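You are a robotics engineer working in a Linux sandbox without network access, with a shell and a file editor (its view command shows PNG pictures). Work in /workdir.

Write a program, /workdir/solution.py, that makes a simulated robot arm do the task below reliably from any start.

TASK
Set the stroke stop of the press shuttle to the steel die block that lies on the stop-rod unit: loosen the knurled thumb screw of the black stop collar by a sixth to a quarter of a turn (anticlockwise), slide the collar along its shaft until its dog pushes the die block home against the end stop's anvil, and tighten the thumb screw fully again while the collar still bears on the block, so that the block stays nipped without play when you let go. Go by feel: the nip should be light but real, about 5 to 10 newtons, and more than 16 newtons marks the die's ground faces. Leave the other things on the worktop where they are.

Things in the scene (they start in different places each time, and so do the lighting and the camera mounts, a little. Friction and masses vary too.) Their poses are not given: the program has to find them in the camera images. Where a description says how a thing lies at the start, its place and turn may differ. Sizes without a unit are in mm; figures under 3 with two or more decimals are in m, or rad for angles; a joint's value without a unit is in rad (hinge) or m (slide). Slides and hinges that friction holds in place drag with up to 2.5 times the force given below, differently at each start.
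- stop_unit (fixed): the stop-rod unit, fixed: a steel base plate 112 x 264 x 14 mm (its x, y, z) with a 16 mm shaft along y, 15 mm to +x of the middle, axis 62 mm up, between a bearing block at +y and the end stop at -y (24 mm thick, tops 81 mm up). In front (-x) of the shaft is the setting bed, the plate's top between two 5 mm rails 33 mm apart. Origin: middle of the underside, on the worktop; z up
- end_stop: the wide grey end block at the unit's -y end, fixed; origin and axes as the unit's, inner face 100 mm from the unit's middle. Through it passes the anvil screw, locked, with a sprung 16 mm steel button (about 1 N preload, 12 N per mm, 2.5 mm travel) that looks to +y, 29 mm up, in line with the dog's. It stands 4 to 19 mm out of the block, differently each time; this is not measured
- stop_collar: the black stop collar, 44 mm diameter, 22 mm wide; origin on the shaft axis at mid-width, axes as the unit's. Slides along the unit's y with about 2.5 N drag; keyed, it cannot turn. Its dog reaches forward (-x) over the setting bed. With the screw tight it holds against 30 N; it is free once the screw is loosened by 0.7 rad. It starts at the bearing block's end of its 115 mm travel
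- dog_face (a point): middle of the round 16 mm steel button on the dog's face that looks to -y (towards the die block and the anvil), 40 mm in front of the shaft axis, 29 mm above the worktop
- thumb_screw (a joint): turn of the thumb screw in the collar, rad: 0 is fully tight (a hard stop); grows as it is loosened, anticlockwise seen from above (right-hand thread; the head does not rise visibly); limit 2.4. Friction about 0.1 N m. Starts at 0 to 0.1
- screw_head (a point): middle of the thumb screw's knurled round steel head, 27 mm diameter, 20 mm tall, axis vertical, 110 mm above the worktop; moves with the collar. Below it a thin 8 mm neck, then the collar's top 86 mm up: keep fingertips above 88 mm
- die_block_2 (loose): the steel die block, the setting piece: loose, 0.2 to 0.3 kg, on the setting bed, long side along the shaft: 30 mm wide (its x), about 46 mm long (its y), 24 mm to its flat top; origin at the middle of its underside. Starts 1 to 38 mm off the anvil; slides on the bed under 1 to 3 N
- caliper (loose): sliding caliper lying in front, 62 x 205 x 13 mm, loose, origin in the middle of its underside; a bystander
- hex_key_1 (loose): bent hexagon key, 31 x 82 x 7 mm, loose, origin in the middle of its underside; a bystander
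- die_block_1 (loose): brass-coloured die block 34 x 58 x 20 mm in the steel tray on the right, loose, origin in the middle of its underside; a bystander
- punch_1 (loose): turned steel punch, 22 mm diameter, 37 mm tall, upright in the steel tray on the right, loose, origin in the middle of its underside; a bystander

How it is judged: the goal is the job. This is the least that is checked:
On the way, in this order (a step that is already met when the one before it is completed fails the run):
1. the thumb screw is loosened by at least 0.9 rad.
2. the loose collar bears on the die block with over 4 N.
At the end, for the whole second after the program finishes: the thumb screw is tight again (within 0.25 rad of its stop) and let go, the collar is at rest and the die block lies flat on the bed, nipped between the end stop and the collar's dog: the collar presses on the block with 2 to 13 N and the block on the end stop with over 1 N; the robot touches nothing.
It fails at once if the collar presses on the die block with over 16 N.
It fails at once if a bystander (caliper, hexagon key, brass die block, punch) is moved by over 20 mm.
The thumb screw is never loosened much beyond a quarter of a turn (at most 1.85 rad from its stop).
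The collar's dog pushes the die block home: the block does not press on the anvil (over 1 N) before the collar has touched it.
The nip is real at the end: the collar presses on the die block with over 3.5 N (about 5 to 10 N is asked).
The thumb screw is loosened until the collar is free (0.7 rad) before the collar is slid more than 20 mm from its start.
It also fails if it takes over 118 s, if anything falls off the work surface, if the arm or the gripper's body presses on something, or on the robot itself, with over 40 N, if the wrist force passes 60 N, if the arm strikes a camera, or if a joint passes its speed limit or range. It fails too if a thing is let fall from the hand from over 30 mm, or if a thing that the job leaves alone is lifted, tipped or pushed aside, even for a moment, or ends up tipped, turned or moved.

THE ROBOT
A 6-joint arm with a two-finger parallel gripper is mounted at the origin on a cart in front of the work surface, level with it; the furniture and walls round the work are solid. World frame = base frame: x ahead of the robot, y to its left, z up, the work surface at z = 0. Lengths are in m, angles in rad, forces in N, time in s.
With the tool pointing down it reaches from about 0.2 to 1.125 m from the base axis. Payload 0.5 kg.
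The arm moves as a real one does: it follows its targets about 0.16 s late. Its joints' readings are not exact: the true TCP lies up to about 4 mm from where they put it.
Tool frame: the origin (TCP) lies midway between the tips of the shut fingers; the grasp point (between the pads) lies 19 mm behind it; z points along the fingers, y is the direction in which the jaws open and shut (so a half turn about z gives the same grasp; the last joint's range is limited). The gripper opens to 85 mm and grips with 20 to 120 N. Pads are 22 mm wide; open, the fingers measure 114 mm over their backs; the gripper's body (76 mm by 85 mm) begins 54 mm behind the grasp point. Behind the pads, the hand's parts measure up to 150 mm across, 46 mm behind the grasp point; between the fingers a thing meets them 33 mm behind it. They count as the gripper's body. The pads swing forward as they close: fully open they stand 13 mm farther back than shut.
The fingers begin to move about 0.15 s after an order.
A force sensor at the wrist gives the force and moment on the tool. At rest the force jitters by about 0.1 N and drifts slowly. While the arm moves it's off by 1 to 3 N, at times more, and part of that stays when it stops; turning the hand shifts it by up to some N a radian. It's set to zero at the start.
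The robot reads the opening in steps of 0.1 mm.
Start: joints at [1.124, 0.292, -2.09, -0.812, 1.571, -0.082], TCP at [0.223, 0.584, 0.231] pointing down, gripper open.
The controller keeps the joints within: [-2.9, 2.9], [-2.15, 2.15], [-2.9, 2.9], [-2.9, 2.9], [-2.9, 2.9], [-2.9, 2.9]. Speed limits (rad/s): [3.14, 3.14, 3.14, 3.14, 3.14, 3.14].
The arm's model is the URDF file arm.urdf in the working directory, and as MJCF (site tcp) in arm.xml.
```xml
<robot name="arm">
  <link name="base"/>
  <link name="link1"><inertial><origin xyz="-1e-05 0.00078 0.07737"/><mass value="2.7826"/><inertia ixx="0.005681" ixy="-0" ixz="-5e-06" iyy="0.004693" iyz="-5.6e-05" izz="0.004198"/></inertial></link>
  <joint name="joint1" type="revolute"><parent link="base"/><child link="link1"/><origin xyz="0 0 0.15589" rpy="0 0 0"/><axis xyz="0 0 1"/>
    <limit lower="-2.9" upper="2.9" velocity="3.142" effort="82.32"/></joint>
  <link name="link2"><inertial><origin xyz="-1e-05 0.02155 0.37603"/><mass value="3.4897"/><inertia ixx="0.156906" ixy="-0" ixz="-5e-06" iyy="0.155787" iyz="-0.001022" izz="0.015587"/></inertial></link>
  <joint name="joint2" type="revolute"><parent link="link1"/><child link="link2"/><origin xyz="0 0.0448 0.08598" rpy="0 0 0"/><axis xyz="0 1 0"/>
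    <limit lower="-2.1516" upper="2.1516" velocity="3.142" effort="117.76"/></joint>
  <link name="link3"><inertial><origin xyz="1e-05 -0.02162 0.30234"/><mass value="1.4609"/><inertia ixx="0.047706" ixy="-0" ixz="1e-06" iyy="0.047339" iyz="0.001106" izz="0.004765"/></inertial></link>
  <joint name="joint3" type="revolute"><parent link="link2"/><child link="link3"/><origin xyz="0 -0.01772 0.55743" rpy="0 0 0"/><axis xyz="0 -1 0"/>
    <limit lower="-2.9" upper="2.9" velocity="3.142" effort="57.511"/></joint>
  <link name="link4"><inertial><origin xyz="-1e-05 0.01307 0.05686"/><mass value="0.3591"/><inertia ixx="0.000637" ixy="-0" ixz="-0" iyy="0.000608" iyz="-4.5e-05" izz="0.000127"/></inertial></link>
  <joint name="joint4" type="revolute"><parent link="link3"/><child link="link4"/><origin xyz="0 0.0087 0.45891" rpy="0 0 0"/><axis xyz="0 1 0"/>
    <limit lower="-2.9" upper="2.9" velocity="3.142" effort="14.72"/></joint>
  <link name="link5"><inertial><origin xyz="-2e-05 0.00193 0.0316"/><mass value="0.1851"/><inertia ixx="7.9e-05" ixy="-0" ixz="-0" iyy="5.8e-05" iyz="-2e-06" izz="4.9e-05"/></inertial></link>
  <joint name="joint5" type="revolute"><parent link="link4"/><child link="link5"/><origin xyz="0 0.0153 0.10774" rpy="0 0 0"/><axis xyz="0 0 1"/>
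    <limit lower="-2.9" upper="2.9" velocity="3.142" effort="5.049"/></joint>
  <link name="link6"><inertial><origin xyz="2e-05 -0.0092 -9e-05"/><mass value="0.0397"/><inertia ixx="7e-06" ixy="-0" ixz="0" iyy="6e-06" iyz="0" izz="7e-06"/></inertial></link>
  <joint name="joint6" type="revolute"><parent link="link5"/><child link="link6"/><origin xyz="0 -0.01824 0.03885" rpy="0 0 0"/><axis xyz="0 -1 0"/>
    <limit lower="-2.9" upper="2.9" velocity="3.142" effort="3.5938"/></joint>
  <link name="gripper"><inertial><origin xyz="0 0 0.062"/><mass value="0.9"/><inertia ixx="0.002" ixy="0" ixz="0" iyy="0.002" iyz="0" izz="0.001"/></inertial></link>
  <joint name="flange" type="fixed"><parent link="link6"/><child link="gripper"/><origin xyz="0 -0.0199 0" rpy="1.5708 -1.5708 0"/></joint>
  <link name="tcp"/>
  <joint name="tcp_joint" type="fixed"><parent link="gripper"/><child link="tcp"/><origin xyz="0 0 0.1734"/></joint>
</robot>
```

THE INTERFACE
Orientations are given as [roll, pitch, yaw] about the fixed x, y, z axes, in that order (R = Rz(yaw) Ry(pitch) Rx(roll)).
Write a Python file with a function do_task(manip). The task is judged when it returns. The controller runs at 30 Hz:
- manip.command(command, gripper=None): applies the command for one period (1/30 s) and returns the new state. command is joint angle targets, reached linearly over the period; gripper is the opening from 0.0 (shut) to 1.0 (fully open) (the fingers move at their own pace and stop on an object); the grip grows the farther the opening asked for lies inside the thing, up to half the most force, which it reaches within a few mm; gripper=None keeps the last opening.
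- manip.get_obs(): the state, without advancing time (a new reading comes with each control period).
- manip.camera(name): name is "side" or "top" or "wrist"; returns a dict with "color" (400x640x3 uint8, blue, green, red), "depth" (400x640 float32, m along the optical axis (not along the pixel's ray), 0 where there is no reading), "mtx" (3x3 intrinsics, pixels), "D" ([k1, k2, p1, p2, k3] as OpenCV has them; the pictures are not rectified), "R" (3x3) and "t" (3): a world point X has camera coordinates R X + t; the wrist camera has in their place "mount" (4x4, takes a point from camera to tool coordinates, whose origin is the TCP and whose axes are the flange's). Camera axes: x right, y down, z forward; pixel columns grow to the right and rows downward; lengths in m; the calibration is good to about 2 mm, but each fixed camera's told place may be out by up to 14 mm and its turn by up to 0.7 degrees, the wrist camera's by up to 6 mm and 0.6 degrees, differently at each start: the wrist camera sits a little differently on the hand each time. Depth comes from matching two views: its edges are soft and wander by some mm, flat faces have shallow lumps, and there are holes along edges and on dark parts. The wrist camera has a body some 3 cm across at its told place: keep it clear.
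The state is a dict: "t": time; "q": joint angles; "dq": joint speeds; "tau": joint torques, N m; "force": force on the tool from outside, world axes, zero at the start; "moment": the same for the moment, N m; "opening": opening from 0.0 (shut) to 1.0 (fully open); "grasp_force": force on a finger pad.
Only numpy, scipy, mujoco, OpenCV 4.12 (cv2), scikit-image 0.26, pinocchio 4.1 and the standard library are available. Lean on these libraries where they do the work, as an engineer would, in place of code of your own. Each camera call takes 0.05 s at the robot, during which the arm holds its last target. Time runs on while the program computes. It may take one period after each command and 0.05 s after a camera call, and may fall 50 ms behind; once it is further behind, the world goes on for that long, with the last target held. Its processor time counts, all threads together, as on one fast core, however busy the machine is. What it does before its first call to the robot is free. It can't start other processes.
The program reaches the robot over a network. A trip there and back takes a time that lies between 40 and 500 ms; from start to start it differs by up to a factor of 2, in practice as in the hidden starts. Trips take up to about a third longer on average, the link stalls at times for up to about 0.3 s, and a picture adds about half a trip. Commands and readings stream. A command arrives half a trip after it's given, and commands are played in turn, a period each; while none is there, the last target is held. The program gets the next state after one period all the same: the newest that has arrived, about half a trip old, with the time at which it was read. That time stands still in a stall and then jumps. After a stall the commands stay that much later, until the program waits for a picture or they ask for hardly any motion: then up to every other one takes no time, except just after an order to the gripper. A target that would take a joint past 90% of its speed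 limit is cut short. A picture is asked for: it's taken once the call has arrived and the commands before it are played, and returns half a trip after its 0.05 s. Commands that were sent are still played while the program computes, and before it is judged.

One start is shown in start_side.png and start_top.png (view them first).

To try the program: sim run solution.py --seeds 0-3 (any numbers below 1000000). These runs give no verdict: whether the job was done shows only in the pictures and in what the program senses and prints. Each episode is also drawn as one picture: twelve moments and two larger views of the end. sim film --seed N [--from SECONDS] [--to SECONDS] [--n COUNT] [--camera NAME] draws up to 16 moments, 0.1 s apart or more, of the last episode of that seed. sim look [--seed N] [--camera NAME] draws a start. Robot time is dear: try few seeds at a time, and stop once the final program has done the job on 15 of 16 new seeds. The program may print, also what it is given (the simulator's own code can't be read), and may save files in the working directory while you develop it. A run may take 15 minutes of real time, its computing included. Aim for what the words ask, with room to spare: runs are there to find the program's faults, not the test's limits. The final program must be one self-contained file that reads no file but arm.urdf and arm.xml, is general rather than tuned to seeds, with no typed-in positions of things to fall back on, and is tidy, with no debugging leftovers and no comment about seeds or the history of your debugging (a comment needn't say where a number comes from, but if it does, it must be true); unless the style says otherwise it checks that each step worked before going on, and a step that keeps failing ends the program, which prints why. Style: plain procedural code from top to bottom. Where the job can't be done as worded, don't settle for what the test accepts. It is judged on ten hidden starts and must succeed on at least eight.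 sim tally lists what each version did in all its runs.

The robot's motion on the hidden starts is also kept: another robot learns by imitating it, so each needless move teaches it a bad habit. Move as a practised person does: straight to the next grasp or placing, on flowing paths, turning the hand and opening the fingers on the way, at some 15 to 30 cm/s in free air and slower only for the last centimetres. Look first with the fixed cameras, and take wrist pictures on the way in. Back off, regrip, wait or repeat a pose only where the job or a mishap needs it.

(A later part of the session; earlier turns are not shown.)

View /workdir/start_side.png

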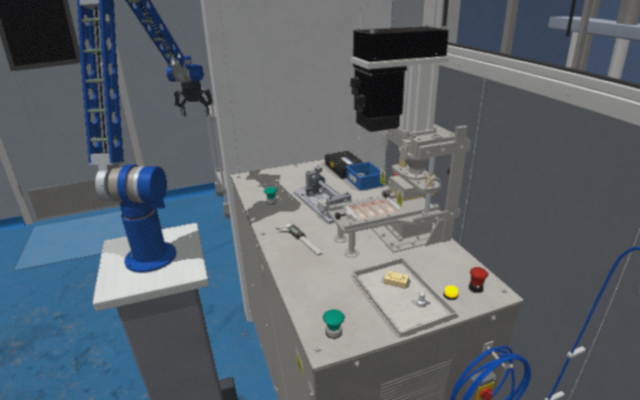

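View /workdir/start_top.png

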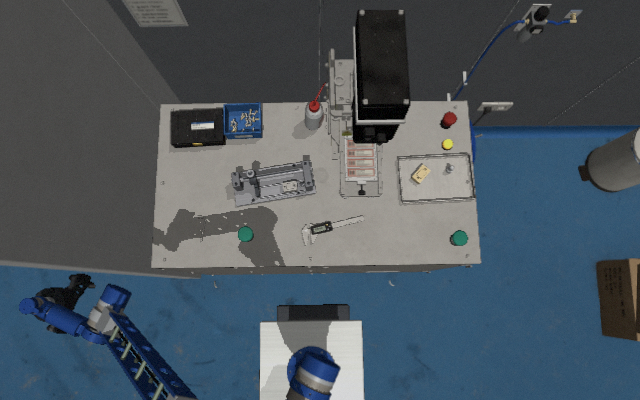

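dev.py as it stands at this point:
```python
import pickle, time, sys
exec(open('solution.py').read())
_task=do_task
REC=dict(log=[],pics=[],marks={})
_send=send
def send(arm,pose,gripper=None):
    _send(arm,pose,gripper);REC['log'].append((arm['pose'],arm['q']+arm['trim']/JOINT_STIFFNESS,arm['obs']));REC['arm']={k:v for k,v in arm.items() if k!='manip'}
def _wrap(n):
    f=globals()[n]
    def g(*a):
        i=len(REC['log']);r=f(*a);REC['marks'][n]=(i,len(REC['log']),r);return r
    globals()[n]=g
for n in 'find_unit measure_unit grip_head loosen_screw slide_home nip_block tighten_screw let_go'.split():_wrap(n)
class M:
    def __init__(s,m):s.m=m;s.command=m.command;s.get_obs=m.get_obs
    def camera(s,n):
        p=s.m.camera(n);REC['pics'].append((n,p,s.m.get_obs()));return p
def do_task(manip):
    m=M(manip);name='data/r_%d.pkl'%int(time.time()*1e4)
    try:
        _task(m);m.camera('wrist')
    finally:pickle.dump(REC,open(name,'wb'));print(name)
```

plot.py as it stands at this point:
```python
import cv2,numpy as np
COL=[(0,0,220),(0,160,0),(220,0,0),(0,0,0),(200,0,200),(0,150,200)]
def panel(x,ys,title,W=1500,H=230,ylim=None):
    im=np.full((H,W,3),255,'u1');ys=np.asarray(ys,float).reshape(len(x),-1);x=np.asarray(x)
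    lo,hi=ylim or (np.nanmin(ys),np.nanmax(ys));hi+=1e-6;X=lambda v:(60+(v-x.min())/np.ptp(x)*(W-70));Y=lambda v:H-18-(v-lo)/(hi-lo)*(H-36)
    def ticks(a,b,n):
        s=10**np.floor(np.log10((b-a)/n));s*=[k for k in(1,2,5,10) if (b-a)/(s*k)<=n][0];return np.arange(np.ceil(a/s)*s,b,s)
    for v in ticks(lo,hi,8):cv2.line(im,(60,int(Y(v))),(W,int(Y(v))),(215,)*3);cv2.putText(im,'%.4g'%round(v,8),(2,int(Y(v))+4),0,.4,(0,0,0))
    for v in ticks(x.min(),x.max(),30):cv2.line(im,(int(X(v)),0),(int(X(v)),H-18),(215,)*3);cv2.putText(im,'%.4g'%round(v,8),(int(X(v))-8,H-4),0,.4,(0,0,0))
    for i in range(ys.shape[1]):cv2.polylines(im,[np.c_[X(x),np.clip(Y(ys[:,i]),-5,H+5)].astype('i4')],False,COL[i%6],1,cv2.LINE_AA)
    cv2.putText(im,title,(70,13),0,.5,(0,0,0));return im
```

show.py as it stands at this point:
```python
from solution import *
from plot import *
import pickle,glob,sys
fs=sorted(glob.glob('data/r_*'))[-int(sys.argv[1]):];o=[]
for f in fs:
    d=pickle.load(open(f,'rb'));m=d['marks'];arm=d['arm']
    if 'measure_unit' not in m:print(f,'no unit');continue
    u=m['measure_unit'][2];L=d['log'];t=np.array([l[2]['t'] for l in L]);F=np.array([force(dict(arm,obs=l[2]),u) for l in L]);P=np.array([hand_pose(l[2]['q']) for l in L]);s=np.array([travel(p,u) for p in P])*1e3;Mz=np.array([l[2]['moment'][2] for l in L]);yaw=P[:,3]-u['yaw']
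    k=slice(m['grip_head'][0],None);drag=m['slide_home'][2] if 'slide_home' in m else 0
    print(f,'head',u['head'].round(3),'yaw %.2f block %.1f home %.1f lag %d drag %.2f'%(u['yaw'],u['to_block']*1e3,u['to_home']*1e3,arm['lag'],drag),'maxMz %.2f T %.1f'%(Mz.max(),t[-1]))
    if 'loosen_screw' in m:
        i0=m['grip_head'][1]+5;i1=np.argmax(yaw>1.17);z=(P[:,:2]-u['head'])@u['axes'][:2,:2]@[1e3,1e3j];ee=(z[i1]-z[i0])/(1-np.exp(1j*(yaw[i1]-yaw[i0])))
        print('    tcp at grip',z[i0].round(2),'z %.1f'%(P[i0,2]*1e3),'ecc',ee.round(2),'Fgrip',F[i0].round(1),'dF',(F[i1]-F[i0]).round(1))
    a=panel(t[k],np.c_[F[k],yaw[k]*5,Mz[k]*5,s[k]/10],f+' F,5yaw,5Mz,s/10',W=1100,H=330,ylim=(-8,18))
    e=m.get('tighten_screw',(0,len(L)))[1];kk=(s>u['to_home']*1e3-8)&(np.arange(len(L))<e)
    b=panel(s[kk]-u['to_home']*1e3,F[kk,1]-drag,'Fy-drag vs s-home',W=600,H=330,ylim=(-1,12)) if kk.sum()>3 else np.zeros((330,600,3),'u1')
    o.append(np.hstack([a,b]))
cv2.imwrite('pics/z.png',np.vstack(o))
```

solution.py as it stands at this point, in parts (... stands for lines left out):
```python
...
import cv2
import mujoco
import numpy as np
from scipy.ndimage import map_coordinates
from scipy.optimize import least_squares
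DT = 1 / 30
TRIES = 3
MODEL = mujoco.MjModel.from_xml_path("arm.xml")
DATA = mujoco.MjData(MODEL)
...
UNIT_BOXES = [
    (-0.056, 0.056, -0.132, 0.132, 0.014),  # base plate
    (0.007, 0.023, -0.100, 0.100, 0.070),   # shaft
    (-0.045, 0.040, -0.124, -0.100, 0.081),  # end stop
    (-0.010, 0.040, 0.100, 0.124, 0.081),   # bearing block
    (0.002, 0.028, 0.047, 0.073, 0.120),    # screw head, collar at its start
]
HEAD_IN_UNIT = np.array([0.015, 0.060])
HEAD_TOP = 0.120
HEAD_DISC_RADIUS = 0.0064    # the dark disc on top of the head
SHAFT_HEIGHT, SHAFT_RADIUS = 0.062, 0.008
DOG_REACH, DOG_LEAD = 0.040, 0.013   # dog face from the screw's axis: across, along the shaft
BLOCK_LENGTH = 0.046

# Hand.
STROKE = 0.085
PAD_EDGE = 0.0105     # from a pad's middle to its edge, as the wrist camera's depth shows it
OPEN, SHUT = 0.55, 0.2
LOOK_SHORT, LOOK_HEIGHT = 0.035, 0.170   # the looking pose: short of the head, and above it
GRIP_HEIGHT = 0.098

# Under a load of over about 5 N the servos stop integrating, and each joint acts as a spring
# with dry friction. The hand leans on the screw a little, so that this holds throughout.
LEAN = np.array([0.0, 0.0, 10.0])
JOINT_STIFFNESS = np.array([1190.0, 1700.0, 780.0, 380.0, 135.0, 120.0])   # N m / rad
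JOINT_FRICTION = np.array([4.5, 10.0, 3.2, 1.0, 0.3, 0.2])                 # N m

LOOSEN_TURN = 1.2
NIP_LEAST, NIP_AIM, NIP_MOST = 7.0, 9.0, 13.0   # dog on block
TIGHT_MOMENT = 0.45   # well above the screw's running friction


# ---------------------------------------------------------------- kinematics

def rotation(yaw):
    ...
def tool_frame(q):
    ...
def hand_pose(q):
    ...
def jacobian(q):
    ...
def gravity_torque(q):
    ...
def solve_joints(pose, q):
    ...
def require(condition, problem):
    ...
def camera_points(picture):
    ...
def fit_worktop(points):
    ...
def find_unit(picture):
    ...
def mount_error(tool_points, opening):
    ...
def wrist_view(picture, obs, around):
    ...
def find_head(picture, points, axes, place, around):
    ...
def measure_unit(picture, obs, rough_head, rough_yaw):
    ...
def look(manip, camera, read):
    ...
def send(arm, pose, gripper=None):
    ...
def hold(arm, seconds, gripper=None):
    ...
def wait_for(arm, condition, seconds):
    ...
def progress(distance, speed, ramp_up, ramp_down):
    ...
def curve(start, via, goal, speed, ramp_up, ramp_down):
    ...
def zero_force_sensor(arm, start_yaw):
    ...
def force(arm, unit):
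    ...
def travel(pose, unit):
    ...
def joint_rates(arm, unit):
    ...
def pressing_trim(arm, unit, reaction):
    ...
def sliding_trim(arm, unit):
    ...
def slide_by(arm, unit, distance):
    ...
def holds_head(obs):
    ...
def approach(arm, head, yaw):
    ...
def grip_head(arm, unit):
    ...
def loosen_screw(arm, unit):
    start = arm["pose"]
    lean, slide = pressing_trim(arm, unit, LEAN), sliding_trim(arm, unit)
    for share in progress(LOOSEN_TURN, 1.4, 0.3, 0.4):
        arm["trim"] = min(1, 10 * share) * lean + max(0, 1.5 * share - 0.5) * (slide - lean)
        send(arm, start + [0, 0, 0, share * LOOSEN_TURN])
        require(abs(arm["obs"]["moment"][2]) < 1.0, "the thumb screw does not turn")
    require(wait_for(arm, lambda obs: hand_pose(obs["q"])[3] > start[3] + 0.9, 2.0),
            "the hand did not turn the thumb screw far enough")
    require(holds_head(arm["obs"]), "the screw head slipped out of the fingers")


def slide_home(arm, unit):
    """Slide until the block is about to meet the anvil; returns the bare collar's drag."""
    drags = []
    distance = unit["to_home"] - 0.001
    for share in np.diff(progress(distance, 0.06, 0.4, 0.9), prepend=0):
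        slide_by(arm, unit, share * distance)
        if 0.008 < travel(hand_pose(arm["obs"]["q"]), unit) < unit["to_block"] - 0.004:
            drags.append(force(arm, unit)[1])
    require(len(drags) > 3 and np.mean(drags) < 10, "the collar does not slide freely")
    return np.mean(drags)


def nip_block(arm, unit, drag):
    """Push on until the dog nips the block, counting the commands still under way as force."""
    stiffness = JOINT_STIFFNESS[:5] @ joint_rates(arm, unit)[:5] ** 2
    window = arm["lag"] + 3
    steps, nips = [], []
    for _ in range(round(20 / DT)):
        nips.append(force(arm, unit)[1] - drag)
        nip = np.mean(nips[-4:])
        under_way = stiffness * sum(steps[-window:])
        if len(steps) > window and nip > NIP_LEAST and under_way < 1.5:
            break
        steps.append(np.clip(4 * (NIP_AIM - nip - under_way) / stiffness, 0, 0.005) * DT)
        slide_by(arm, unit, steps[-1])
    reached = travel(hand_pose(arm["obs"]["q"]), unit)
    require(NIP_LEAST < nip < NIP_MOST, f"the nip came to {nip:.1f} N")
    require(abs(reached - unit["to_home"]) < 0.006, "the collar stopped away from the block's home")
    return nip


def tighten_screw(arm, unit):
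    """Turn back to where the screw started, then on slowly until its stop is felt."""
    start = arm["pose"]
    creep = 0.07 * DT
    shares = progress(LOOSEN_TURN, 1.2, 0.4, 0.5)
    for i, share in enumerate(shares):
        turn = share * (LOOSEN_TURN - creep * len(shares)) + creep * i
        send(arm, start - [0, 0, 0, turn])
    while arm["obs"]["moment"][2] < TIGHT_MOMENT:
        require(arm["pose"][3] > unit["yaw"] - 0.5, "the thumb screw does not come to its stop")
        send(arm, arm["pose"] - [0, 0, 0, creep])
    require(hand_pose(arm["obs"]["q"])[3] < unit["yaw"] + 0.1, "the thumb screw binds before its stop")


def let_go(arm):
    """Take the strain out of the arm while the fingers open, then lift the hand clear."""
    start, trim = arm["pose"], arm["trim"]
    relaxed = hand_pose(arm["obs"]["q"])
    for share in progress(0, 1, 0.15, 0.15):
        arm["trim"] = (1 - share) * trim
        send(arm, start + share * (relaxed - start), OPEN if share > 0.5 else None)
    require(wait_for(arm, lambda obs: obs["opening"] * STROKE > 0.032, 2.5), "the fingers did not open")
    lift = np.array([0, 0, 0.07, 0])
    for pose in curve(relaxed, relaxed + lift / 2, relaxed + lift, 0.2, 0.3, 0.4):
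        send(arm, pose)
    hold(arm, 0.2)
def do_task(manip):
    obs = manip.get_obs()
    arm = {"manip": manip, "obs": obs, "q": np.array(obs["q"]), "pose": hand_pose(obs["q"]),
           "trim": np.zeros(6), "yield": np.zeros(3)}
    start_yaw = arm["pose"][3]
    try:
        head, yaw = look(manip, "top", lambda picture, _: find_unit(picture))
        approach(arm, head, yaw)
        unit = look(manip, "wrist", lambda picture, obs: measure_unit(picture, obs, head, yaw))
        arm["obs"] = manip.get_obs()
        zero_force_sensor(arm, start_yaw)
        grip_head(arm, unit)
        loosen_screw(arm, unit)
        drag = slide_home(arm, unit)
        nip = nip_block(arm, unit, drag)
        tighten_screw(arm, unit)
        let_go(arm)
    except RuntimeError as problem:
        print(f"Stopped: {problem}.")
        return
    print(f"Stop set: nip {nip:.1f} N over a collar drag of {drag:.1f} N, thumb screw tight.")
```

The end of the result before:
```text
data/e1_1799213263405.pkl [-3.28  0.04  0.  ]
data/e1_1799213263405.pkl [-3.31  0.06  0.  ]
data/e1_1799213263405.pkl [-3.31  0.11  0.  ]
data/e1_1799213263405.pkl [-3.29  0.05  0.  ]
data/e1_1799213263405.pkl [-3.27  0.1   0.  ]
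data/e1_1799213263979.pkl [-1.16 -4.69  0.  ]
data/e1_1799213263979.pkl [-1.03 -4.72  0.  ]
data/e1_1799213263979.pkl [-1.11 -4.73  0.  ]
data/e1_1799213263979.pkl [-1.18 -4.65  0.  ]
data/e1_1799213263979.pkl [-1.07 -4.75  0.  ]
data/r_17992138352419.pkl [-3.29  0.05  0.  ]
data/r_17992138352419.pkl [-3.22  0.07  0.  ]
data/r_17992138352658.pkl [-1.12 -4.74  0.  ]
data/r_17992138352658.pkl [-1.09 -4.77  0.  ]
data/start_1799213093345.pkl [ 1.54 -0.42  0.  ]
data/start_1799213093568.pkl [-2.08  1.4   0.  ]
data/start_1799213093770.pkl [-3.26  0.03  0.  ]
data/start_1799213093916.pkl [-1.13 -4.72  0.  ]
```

```bash
cd /workdir; sim run dev.py --seeds 1,3,4 || sim run dev.py --seeds 3-5; python3 show.py 3
```

View /workdir/pics/z.png

```text
seed 1: ran (21.77 s, 0.3 s of it while the program computed)
  peaks (forces smoothed over 0.04 s; joint_speed as a share of its limit): {'wrist_N': 14.73, 'joint_speed': 0.42}
  printed:
    Stop set: nip 7.2 N over a collar drag of 2.8 N, thumb screw tight.
    data/r_17992140100977.pkl
seed 3: ran (21.19 s, 0.29 s of it while the program computed)
  peaks (forces smoothed over 0.04 s; joint_speed as a share of its limit): {'wrist_N': 18.06, 'joint_speed': 0.42}
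  printed:
    Stop set: nip 7.1 N over a collar drag of 2.5 N, thumb screw tight.
    data/r_17992140100883.pkl
seed 4: ran (21.14 s, 0.27 s of it while the program computed)
  peaks (forces smoothed over 0.04 s; joint_speed as a share of its limit): {'wrist_N': 18.28, 'joint_speed': 0.42}
  printed:
    Stop set: nip 7.0 N over a collar drag of 2.9 N, thumb screw tight.
    data/r_17992140106284.pkl
seed 1 drawn, picture: /workdir/pics/film_12_1.png
seed 3 drawn, picture: /workdir/pics/film_12_3.png
seed 4 drawn, picture: /workdir/pics/film_12_4.png
3 run
data/r_17992140100883.pkl head [0.63  0.212] yaw 0.04 block 71.3 home 85.4 lag 20 drag 2.52 maxMz 1.25 T 18.9
    tcp at grip (0.27+0.68j) z 98.7 ecc (-488.28-104.42j) Fgrip [-4.1  0.1  7.2] dF [ 3.9 -0.1 -7.3]
data/r_17992140100977.pkl head [0.616 0.352] yaw 0.26 block 70.7 home 87.6 lag 22 drag 2.83 maxMz 1.39 T 19.3
    tcp at grip (0.34+0.45j) z 98.7 ecc (0.02-0.04j) Fgrip [-4.5  1.6  6.8] dF [ 1.  -0.   7.4]
data/r_17992140106284.pkl head [0.595 0.291] yaw -0.26 block 72.1 home 83.4 lag 19 drag 2.88 maxMz 1.27 T 19.0
    tcp at grip (0.4+0.2j) z 98.7 ecc (-322.1-147.63j) Fgrip [-3.6 -1.2  6.2] dF [ 3.7  1.3 -6.1]
```

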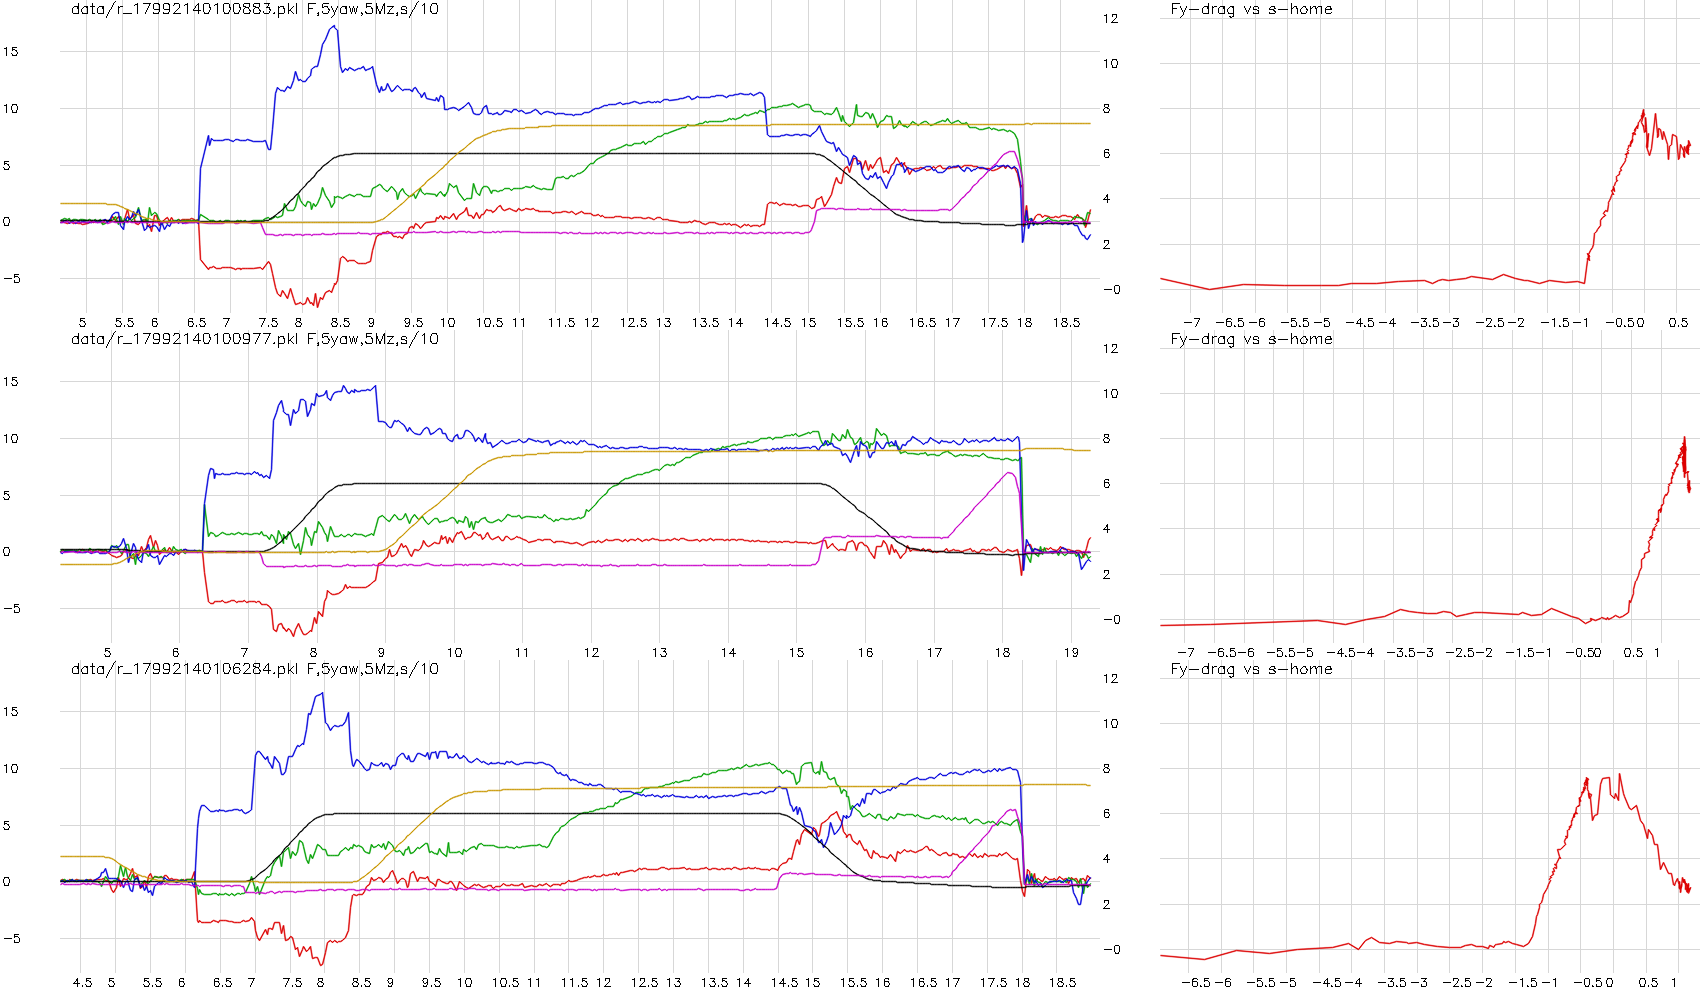

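```bash
cd /workdir; cat > t3.py <<'E'
from solution import *
import solution
from plot import *
import pickle,glob,sys
fs=sorted(glob.glob('data/r_*'))[-int(sys.argv[1]):];o=[]
for f in fs:
    d=pickle.load(open(f,'rb'));m=d['marks'];arm=d['arm'];u=m['measure_unit'][2];L=d['log']
    F=np.array([force(dict(arm,obs=l[2]),u) for l in L]);P=np.array([hand_pose(l[2]['q']) for l in L]);yaw=P[:,3]-u['yaw'];z=(P[:,:2]-u['head'])@u['axes'][:2,:2]@[1e3,1e3j];n=np.arange(len(L))
    i0=m['grip_head'][1]+5;i1=np.argmax((yaw>1.15)&(n>i0));i2=np.argmax((yaw<1.19)&(n>m['tighten_screw'][0]))-2;i3=np.argmax((yaw<.02)&(n>i2))
    e1=(z[i1]-z[i0])/(1-np.exp(1j*(yaw[i1]-yaw[i0])));e2=(z[i2]-z[i3])/(1-np.exp(1j*(yaw[i2]-yaw[i3])))
    _,w,ob=d['pics'][1];seen=camera_points(w);M=w['mount'];p,R=tool_frame(ob['q']);pl=fit_worktop((seen@M[:3,:3].T+M[:3,3])@R.T+p)
    # head in the last picture against the end stop, before and after
    def gap(w,ob,around):
        pts,ax,pc=wrist_view(w,ob,around);h=find_head(w,pts,ax,pc,around);x,y,zz=((pts-np.r_[h,0])@u['axes']).T
        k=(abs(zz-.06)<.012)&(abs(x+.025)<.012)&(y<-.04)&(y>-.17);return -np.median(y[k])*1e3,h
    g0,h0=gap(w,ob,u['head']);g1,h1=gap(*d['pics'][-1][1:],P[-1,:2])
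    print(f[-8:],'grip',z[i0].round(2),'ecc',e1.round(2),e2.round(2),'tilt',(pl[:2]@u['axes'][:2,:2]).round(4),'mount',(mount_error(seen@M[:3,:3].T+M[:3,3],ob['opening'])*1e3).round(1),'slid-home %.2f'%(g0-g1-u['to_home']*1e3),'g0 %.1f'%g0)
    k=slice(i2-3,i3);o.append(np.hstack([panel(-yaw[k],F[k],'F vs -yaw',W=700),panel(-yaw[k],np.c_[(z[k]-z[i2]).real,(z[k]-z[i2]).imag],'pos',W=700)]))
cv2.imwrite('pics/z.png',np.vstack(o))
E
python3 t3.py 3; sed -i 's/i1=np.argmax(yaw>1.17)/i1=i0+np.argmax(yaw[i0:]>1.17)/' show.py
```

View /workdir/pics/z.png

View /workdir/pics/film_12_4.png

```text
0883.pkl grip (0.27+0.68j) ecc (-0.52-0.03j) (-0.61+0.18j) tilt [-0.0082  0.0074] mount [ 1.5 -0.6  0. ] slid-home 1.25 g0 159.7
0977.pkl grip (0.34+0.45j) ecc (0.03-0.07j) (-0.04+0.05j) tilt [-0.0065  0.0054] mount [-1.  -4.8  0. ] slid-home 1.55 g0 159.4
6284.pkl grip (0.4+0.2j) ecc (-1.14-0.17j) (-1.5+0.02j) tilt [-0.0087  0.0033] mount [ 1.1 -0.7  0. ] slid-home 0.77 g0 159.6
```

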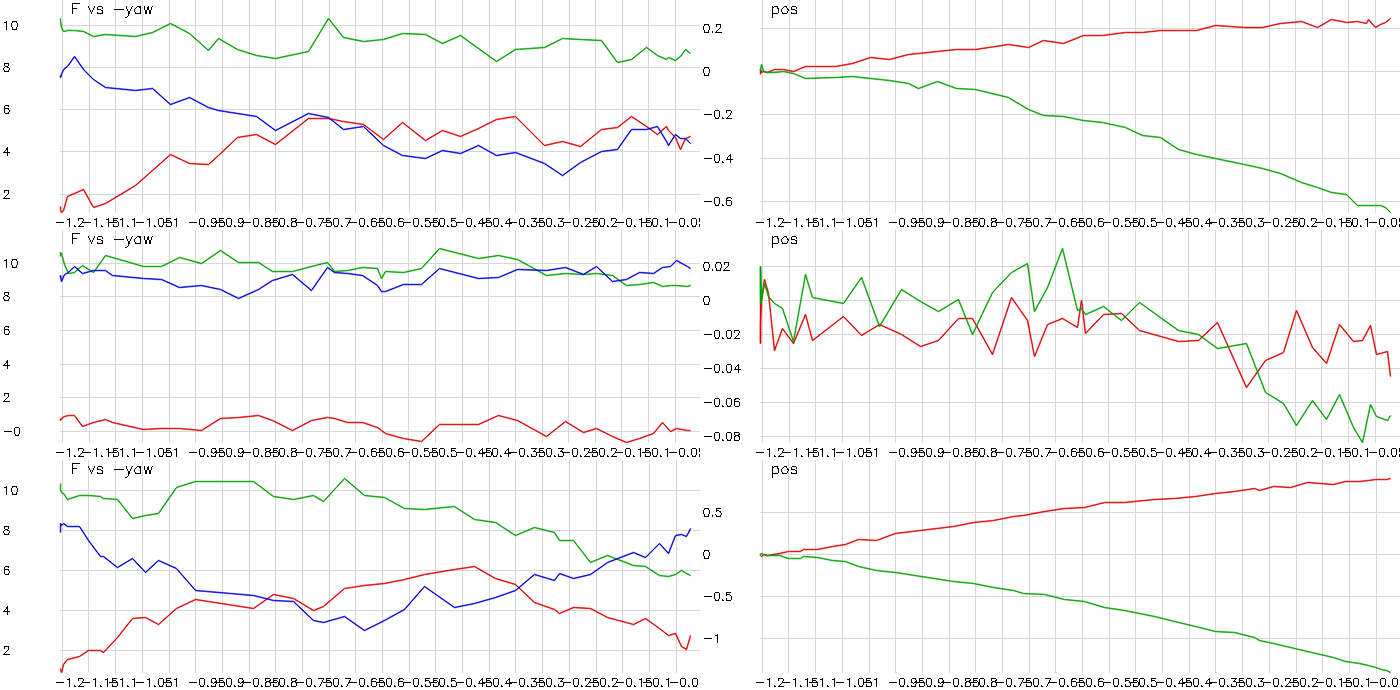

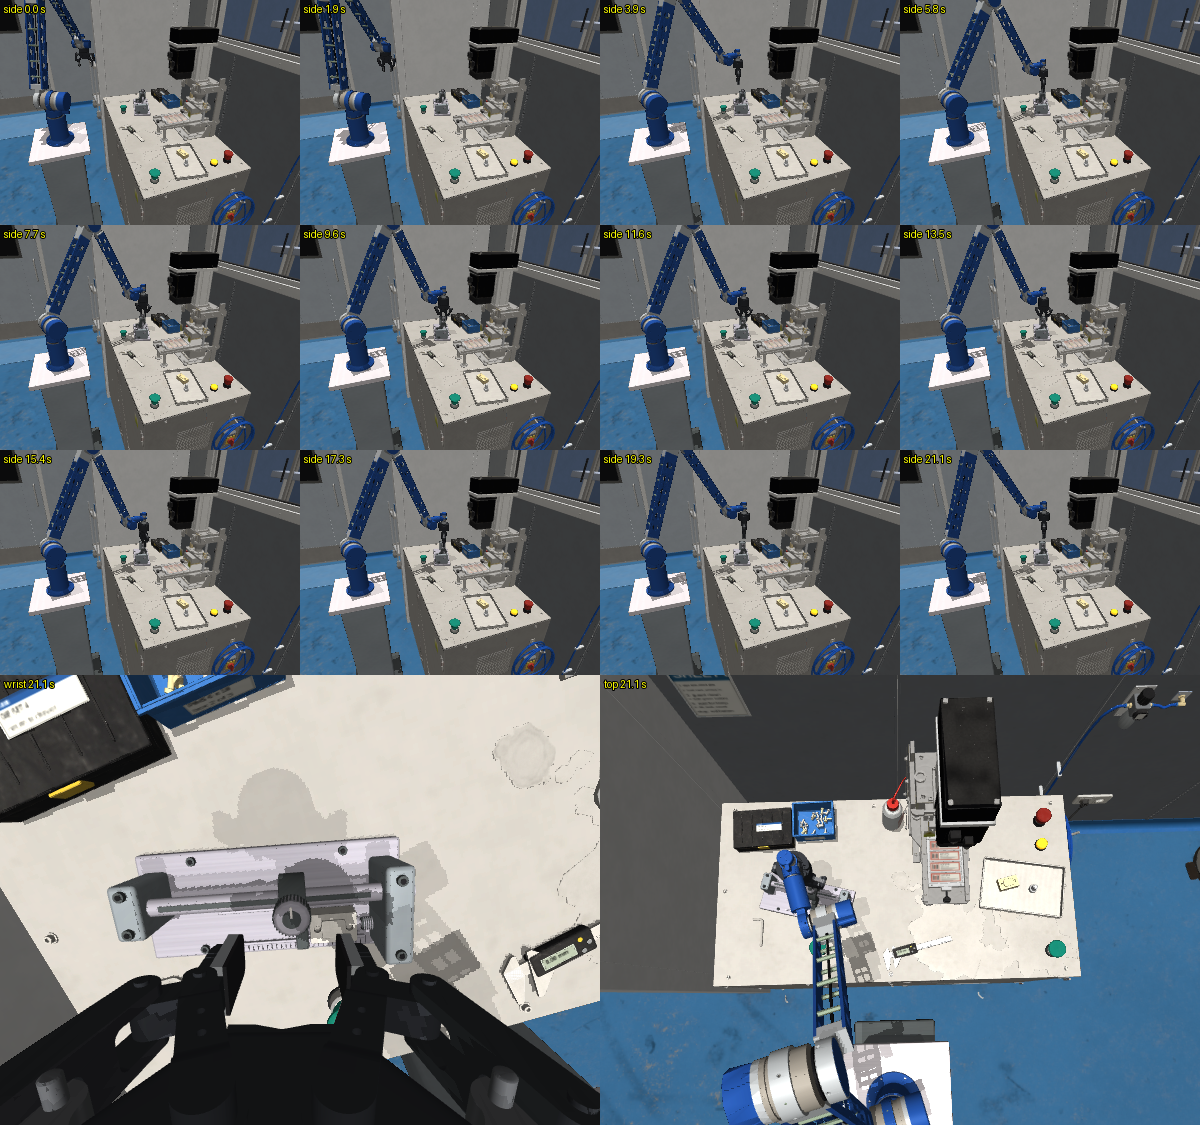

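```bash
cd /workdir; python3 - <<'E'
s=open('solution.py').read()
def rep(a,b):
    global s
    assert s.count(a)==1,a
    s=s.replace(a,b)
def repf(name,new):
    global s
    i=s.index('def '+name+'(');j=s.find('\n\n\n',i);s=s[:i]+new.strip('\n')+(s[j:] if j>0 else '\n')
rep("BLOCK_LENGTH = 0.046\n","BLOCK_LENGTH = 0.046\nANVIL_STIFFNESS = 12000.0\n")
rep('unit["to_home"] - 0.001\n','unit["to_home"] - 0.0015\n')
repf('nip_block','''
def nip_block(arm, unit, drag):
    """Push on until the dog nips the block, counting the commands still under way as force."""
    arm_stiffness = JOINT_STIFFNESS[:5] @ joint_rates(arm, unit)[:5] ** 2
    stiffness = 1 / (1 / arm_stiffness + 1 / ANVIL_STIFFNESS)
    window = arm["lag"] + 2
    steps, nips, last_read, stale = [], [], None, 0
    for _ in range(round(20 / DT)):
        # While the link stalls, more of the commands are still to show in the reading.
        stale = stale + 1 if arm["obs"]["t"] == last_read else 0
        last_read = arm["obs"]["t"]
        nips.append(force(arm, unit)[1] - drag)
        nip = np.mean(nips[-4:])
        under_way = stiffness * sum(steps[-(window + stale):])
        if len(steps) > window and nip > NIP_LEAST - 1 and nip + under_way / 2 > NIP_LEAST + 0.5:
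            break
        steps.append(np.clip(5 * (NIP_AIM - nip - under_way) / stiffness, 0, 0.005) * DT)
        slide_by(arm, unit, steps[-1])
    reached = travel(hand_pose(arm["obs"]["q"]), unit)
    require(NIP_LEAST - 1 < nip < NIP_MOST, f"the nip came to {nip:.1f} N")
    require(abs(reached - unit["to_home"]) < 0.006, "the collar stopped away from the block's home")
'''.replace("NIP_LEAST - 1","NIP_LEAST").replace("NIP_LEAST + 0.5","NIP_AIM - 1.5"))
rep("7.0, 9.0, 13.0","6.0, 9.0, 13.0")
repf('tighten_screw','''
def tighten_screw(arm, unit):
    """Turn back to where the screw started, then on slowly until its stop is felt.

    Returns the push that the hand kept on the collar until the screw began to clamp it.
    """
    start = arm["pose"]
    creep = 0.07 * DT
    shares = progress(LOOSEN_TURN, 1.2, 0.4, 0.5)
    pushes = []
    for i, share in enumerate(shares):
        turn = share * (LOOSEN_TURN - creep * len(shares)) + creep * i
        send(arm, start - [0, 0, 0, turn])
        if hand_pose(arm["obs"]["q"])[3] > unit["yaw"] + FREE_TURN:
            pushes.append(force(arm, unit)[1])
    while arm["obs"]["moment"][2] < TIGHT_MOMENT:
        require(arm["pose"][3] > unit["yaw"] - 0.5, "the thumb screw does not come to its stop")
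        send(arm, arm["pose"] - [0, 0, 0, creep])
    require(hand_pose(arm["obs"]["q"])[3] < unit["yaw"] + 0.1, "the thumb screw binds before its stop")
    return np.mean(pushes[-12:])
''')
rep("LOOSEN_TURN = 1.2\n","FREE_TURN, LOOSEN_TURN = 0.7, 1.2\n")
rep("start[3] + 0.9, 2.0","start[3] + FREE_TURN + 0.2, 2.0")
rep('''        nip = nip_block(arm, unit, drag)
        tighten_screw(arm, unit)
        let_go(arm)
''','''        nip_block(arm, unit, drag)
        nip = tighten_screw(arm, unit) - drag
        let_go(arm)
        require(4 < nip < NIP_MOST, f"the nip went to {nip:.1f} N while the screw was tightened")
''')
open('solution.py','w').write(s)
E
sim run dev.py --seeds 10-13; python3 show.py 4; cp pics/z.png pics/z2.png; python3 t3.py 4
```

View /workdir/pics/z2.png

```text
seed 10: ran (20.45 s, 0.29 s of it while the program computed)
  peaks (forces smoothed over 0.04 s; joint_speed as a share of its limit): {'wrist_N': 20.6, 'joint_speed': 0.42}
  printed:
    Stop set: nip 6.0 N over a collar drag of 2.7 N, thumb screw tight.
    data/r_17992141369887.pkl
seed 11: ran (20.42 s, 0.31 s of it while the program computed)
  peaks (forces smoothed over 0.04 s; joint_speed as a share of its limit): {'wrist_N': 15.41, 'joint_speed': 0.42}
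  printed:
    Stop set: nip 7.1 N over a collar drag of 2.6 N, thumb screw tight.
    data/r_17992141369843.pkl
seed 12: ran (20.72 s, 0.28 s of it while the program computed)
  peaks (forces smoothed over 0.04 s; joint_speed as a share of its limit): {'wrist_N': 18.47, 'joint_speed': 0.41}
  printed:
    Stop set: nip 6.6 N over a collar drag of 2.9 N, thumb screw tight.
    data/r_17992141370954.pkl
seed 13: ran (22.05 s, 0.3 s of it while the program computed)
  peaks (forces smoothed over 0.04 s; joint_speed as a share of its limit): {'wrist_N': 19.26, 'joint_speed': 0.41}
  printed:
    Stop set: nip 6.2 N over a collar drag of 3.0 N, thumb screw tight.
    data/r_17992141370105.pkl
seed 10 drawn, picture: /workdir/pics/film_16_10.png
seed 11 drawn, picture: /workdir/pics/film_16_11.png
seed 12 drawn, picture: /workdir/pics/film_16_12.png
seed 13 drawn, picture: /workdir/pics/film_16_13.png
4 run
data/r_17992141369843.pkl head [0.587 0.283] yaw -0.30 block 61.5 home 82.6 lag 20 drag 2.59 maxMz 1.35 T 18.1
    tcp at grip (0.38+0.29j) z 98.7 ecc (-0.79-0.08j) Fgrip [-3.7 -0.9  6. ] dF [-1.2  3.1  8.4]
data/r_17992141369887.pkl head [0.564 0.14 ] yaw -0.22 block 78.1 home 90.7 lag 19 drag 2.66 maxMz 1.27 T 18.3
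    tcp at grip (0.4+0.18j) z 98.6 ecc (-0.77-0.4j) Fgrip [-4.6  0.7  7.4] dF [-0.6  2.1  7.7]
data/r_17992141370105.pkl head [0.595 0.134] yaw -0.16 block 61.2 home 83.5 lag 22 drag 2.97 maxMz 1.42 T 19.5
    tcp at grip (0.36+0.28j) z 98.6 ecc (-0.41-0.25j) Fgrip [-4.8  1.4  7.7] dF [0.5 0.9 6.7]
data/r_17992141370954.pkl head [0.578 0.204] yaw -0.21 block 75.5 home 83.7 lag 21 drag 2.86 maxMz 1.35 T 18.4
    tcp at grip (0.38+0.21j) z 98.6 ecc (-0.73-0.12j) Fgrip [-4.1 -0.4  7. ] dF [-1.6  3.3  9.8]
9843.pkl grip (0.38+0.29j) ecc (-0.78-0.08j) (-0.94-0.01j) tilt [-0.007  -0.0077] mount [-3.8  0.8  0. ] slid-home 0.76 g0 160.1
9887.pkl grip (0.4+0.18j) ecc (-0.78-0.39j) (-1.3+0.18j) tilt [-0.007   0.0065] mount [-2.9 -4.4  0. ] slid-home 0.76 g0 160.4
0105.pkl grip (0.36+0.28j) ecc (-0.41-0.26j) (-0.73+0.17j) tilt [-0.0005 -0.0028] mount [0.8 2.2 0. ] slid-home 0.51 g0 159.9
0954.pkl grip (0.38+0.21j) ecc (-0.73-0.09j) (-0.89+0.13j) tilt [-0.008  0.006] mount [ 2.9 -1.1  0. ] slid-home 0.56 g0 160.2
```

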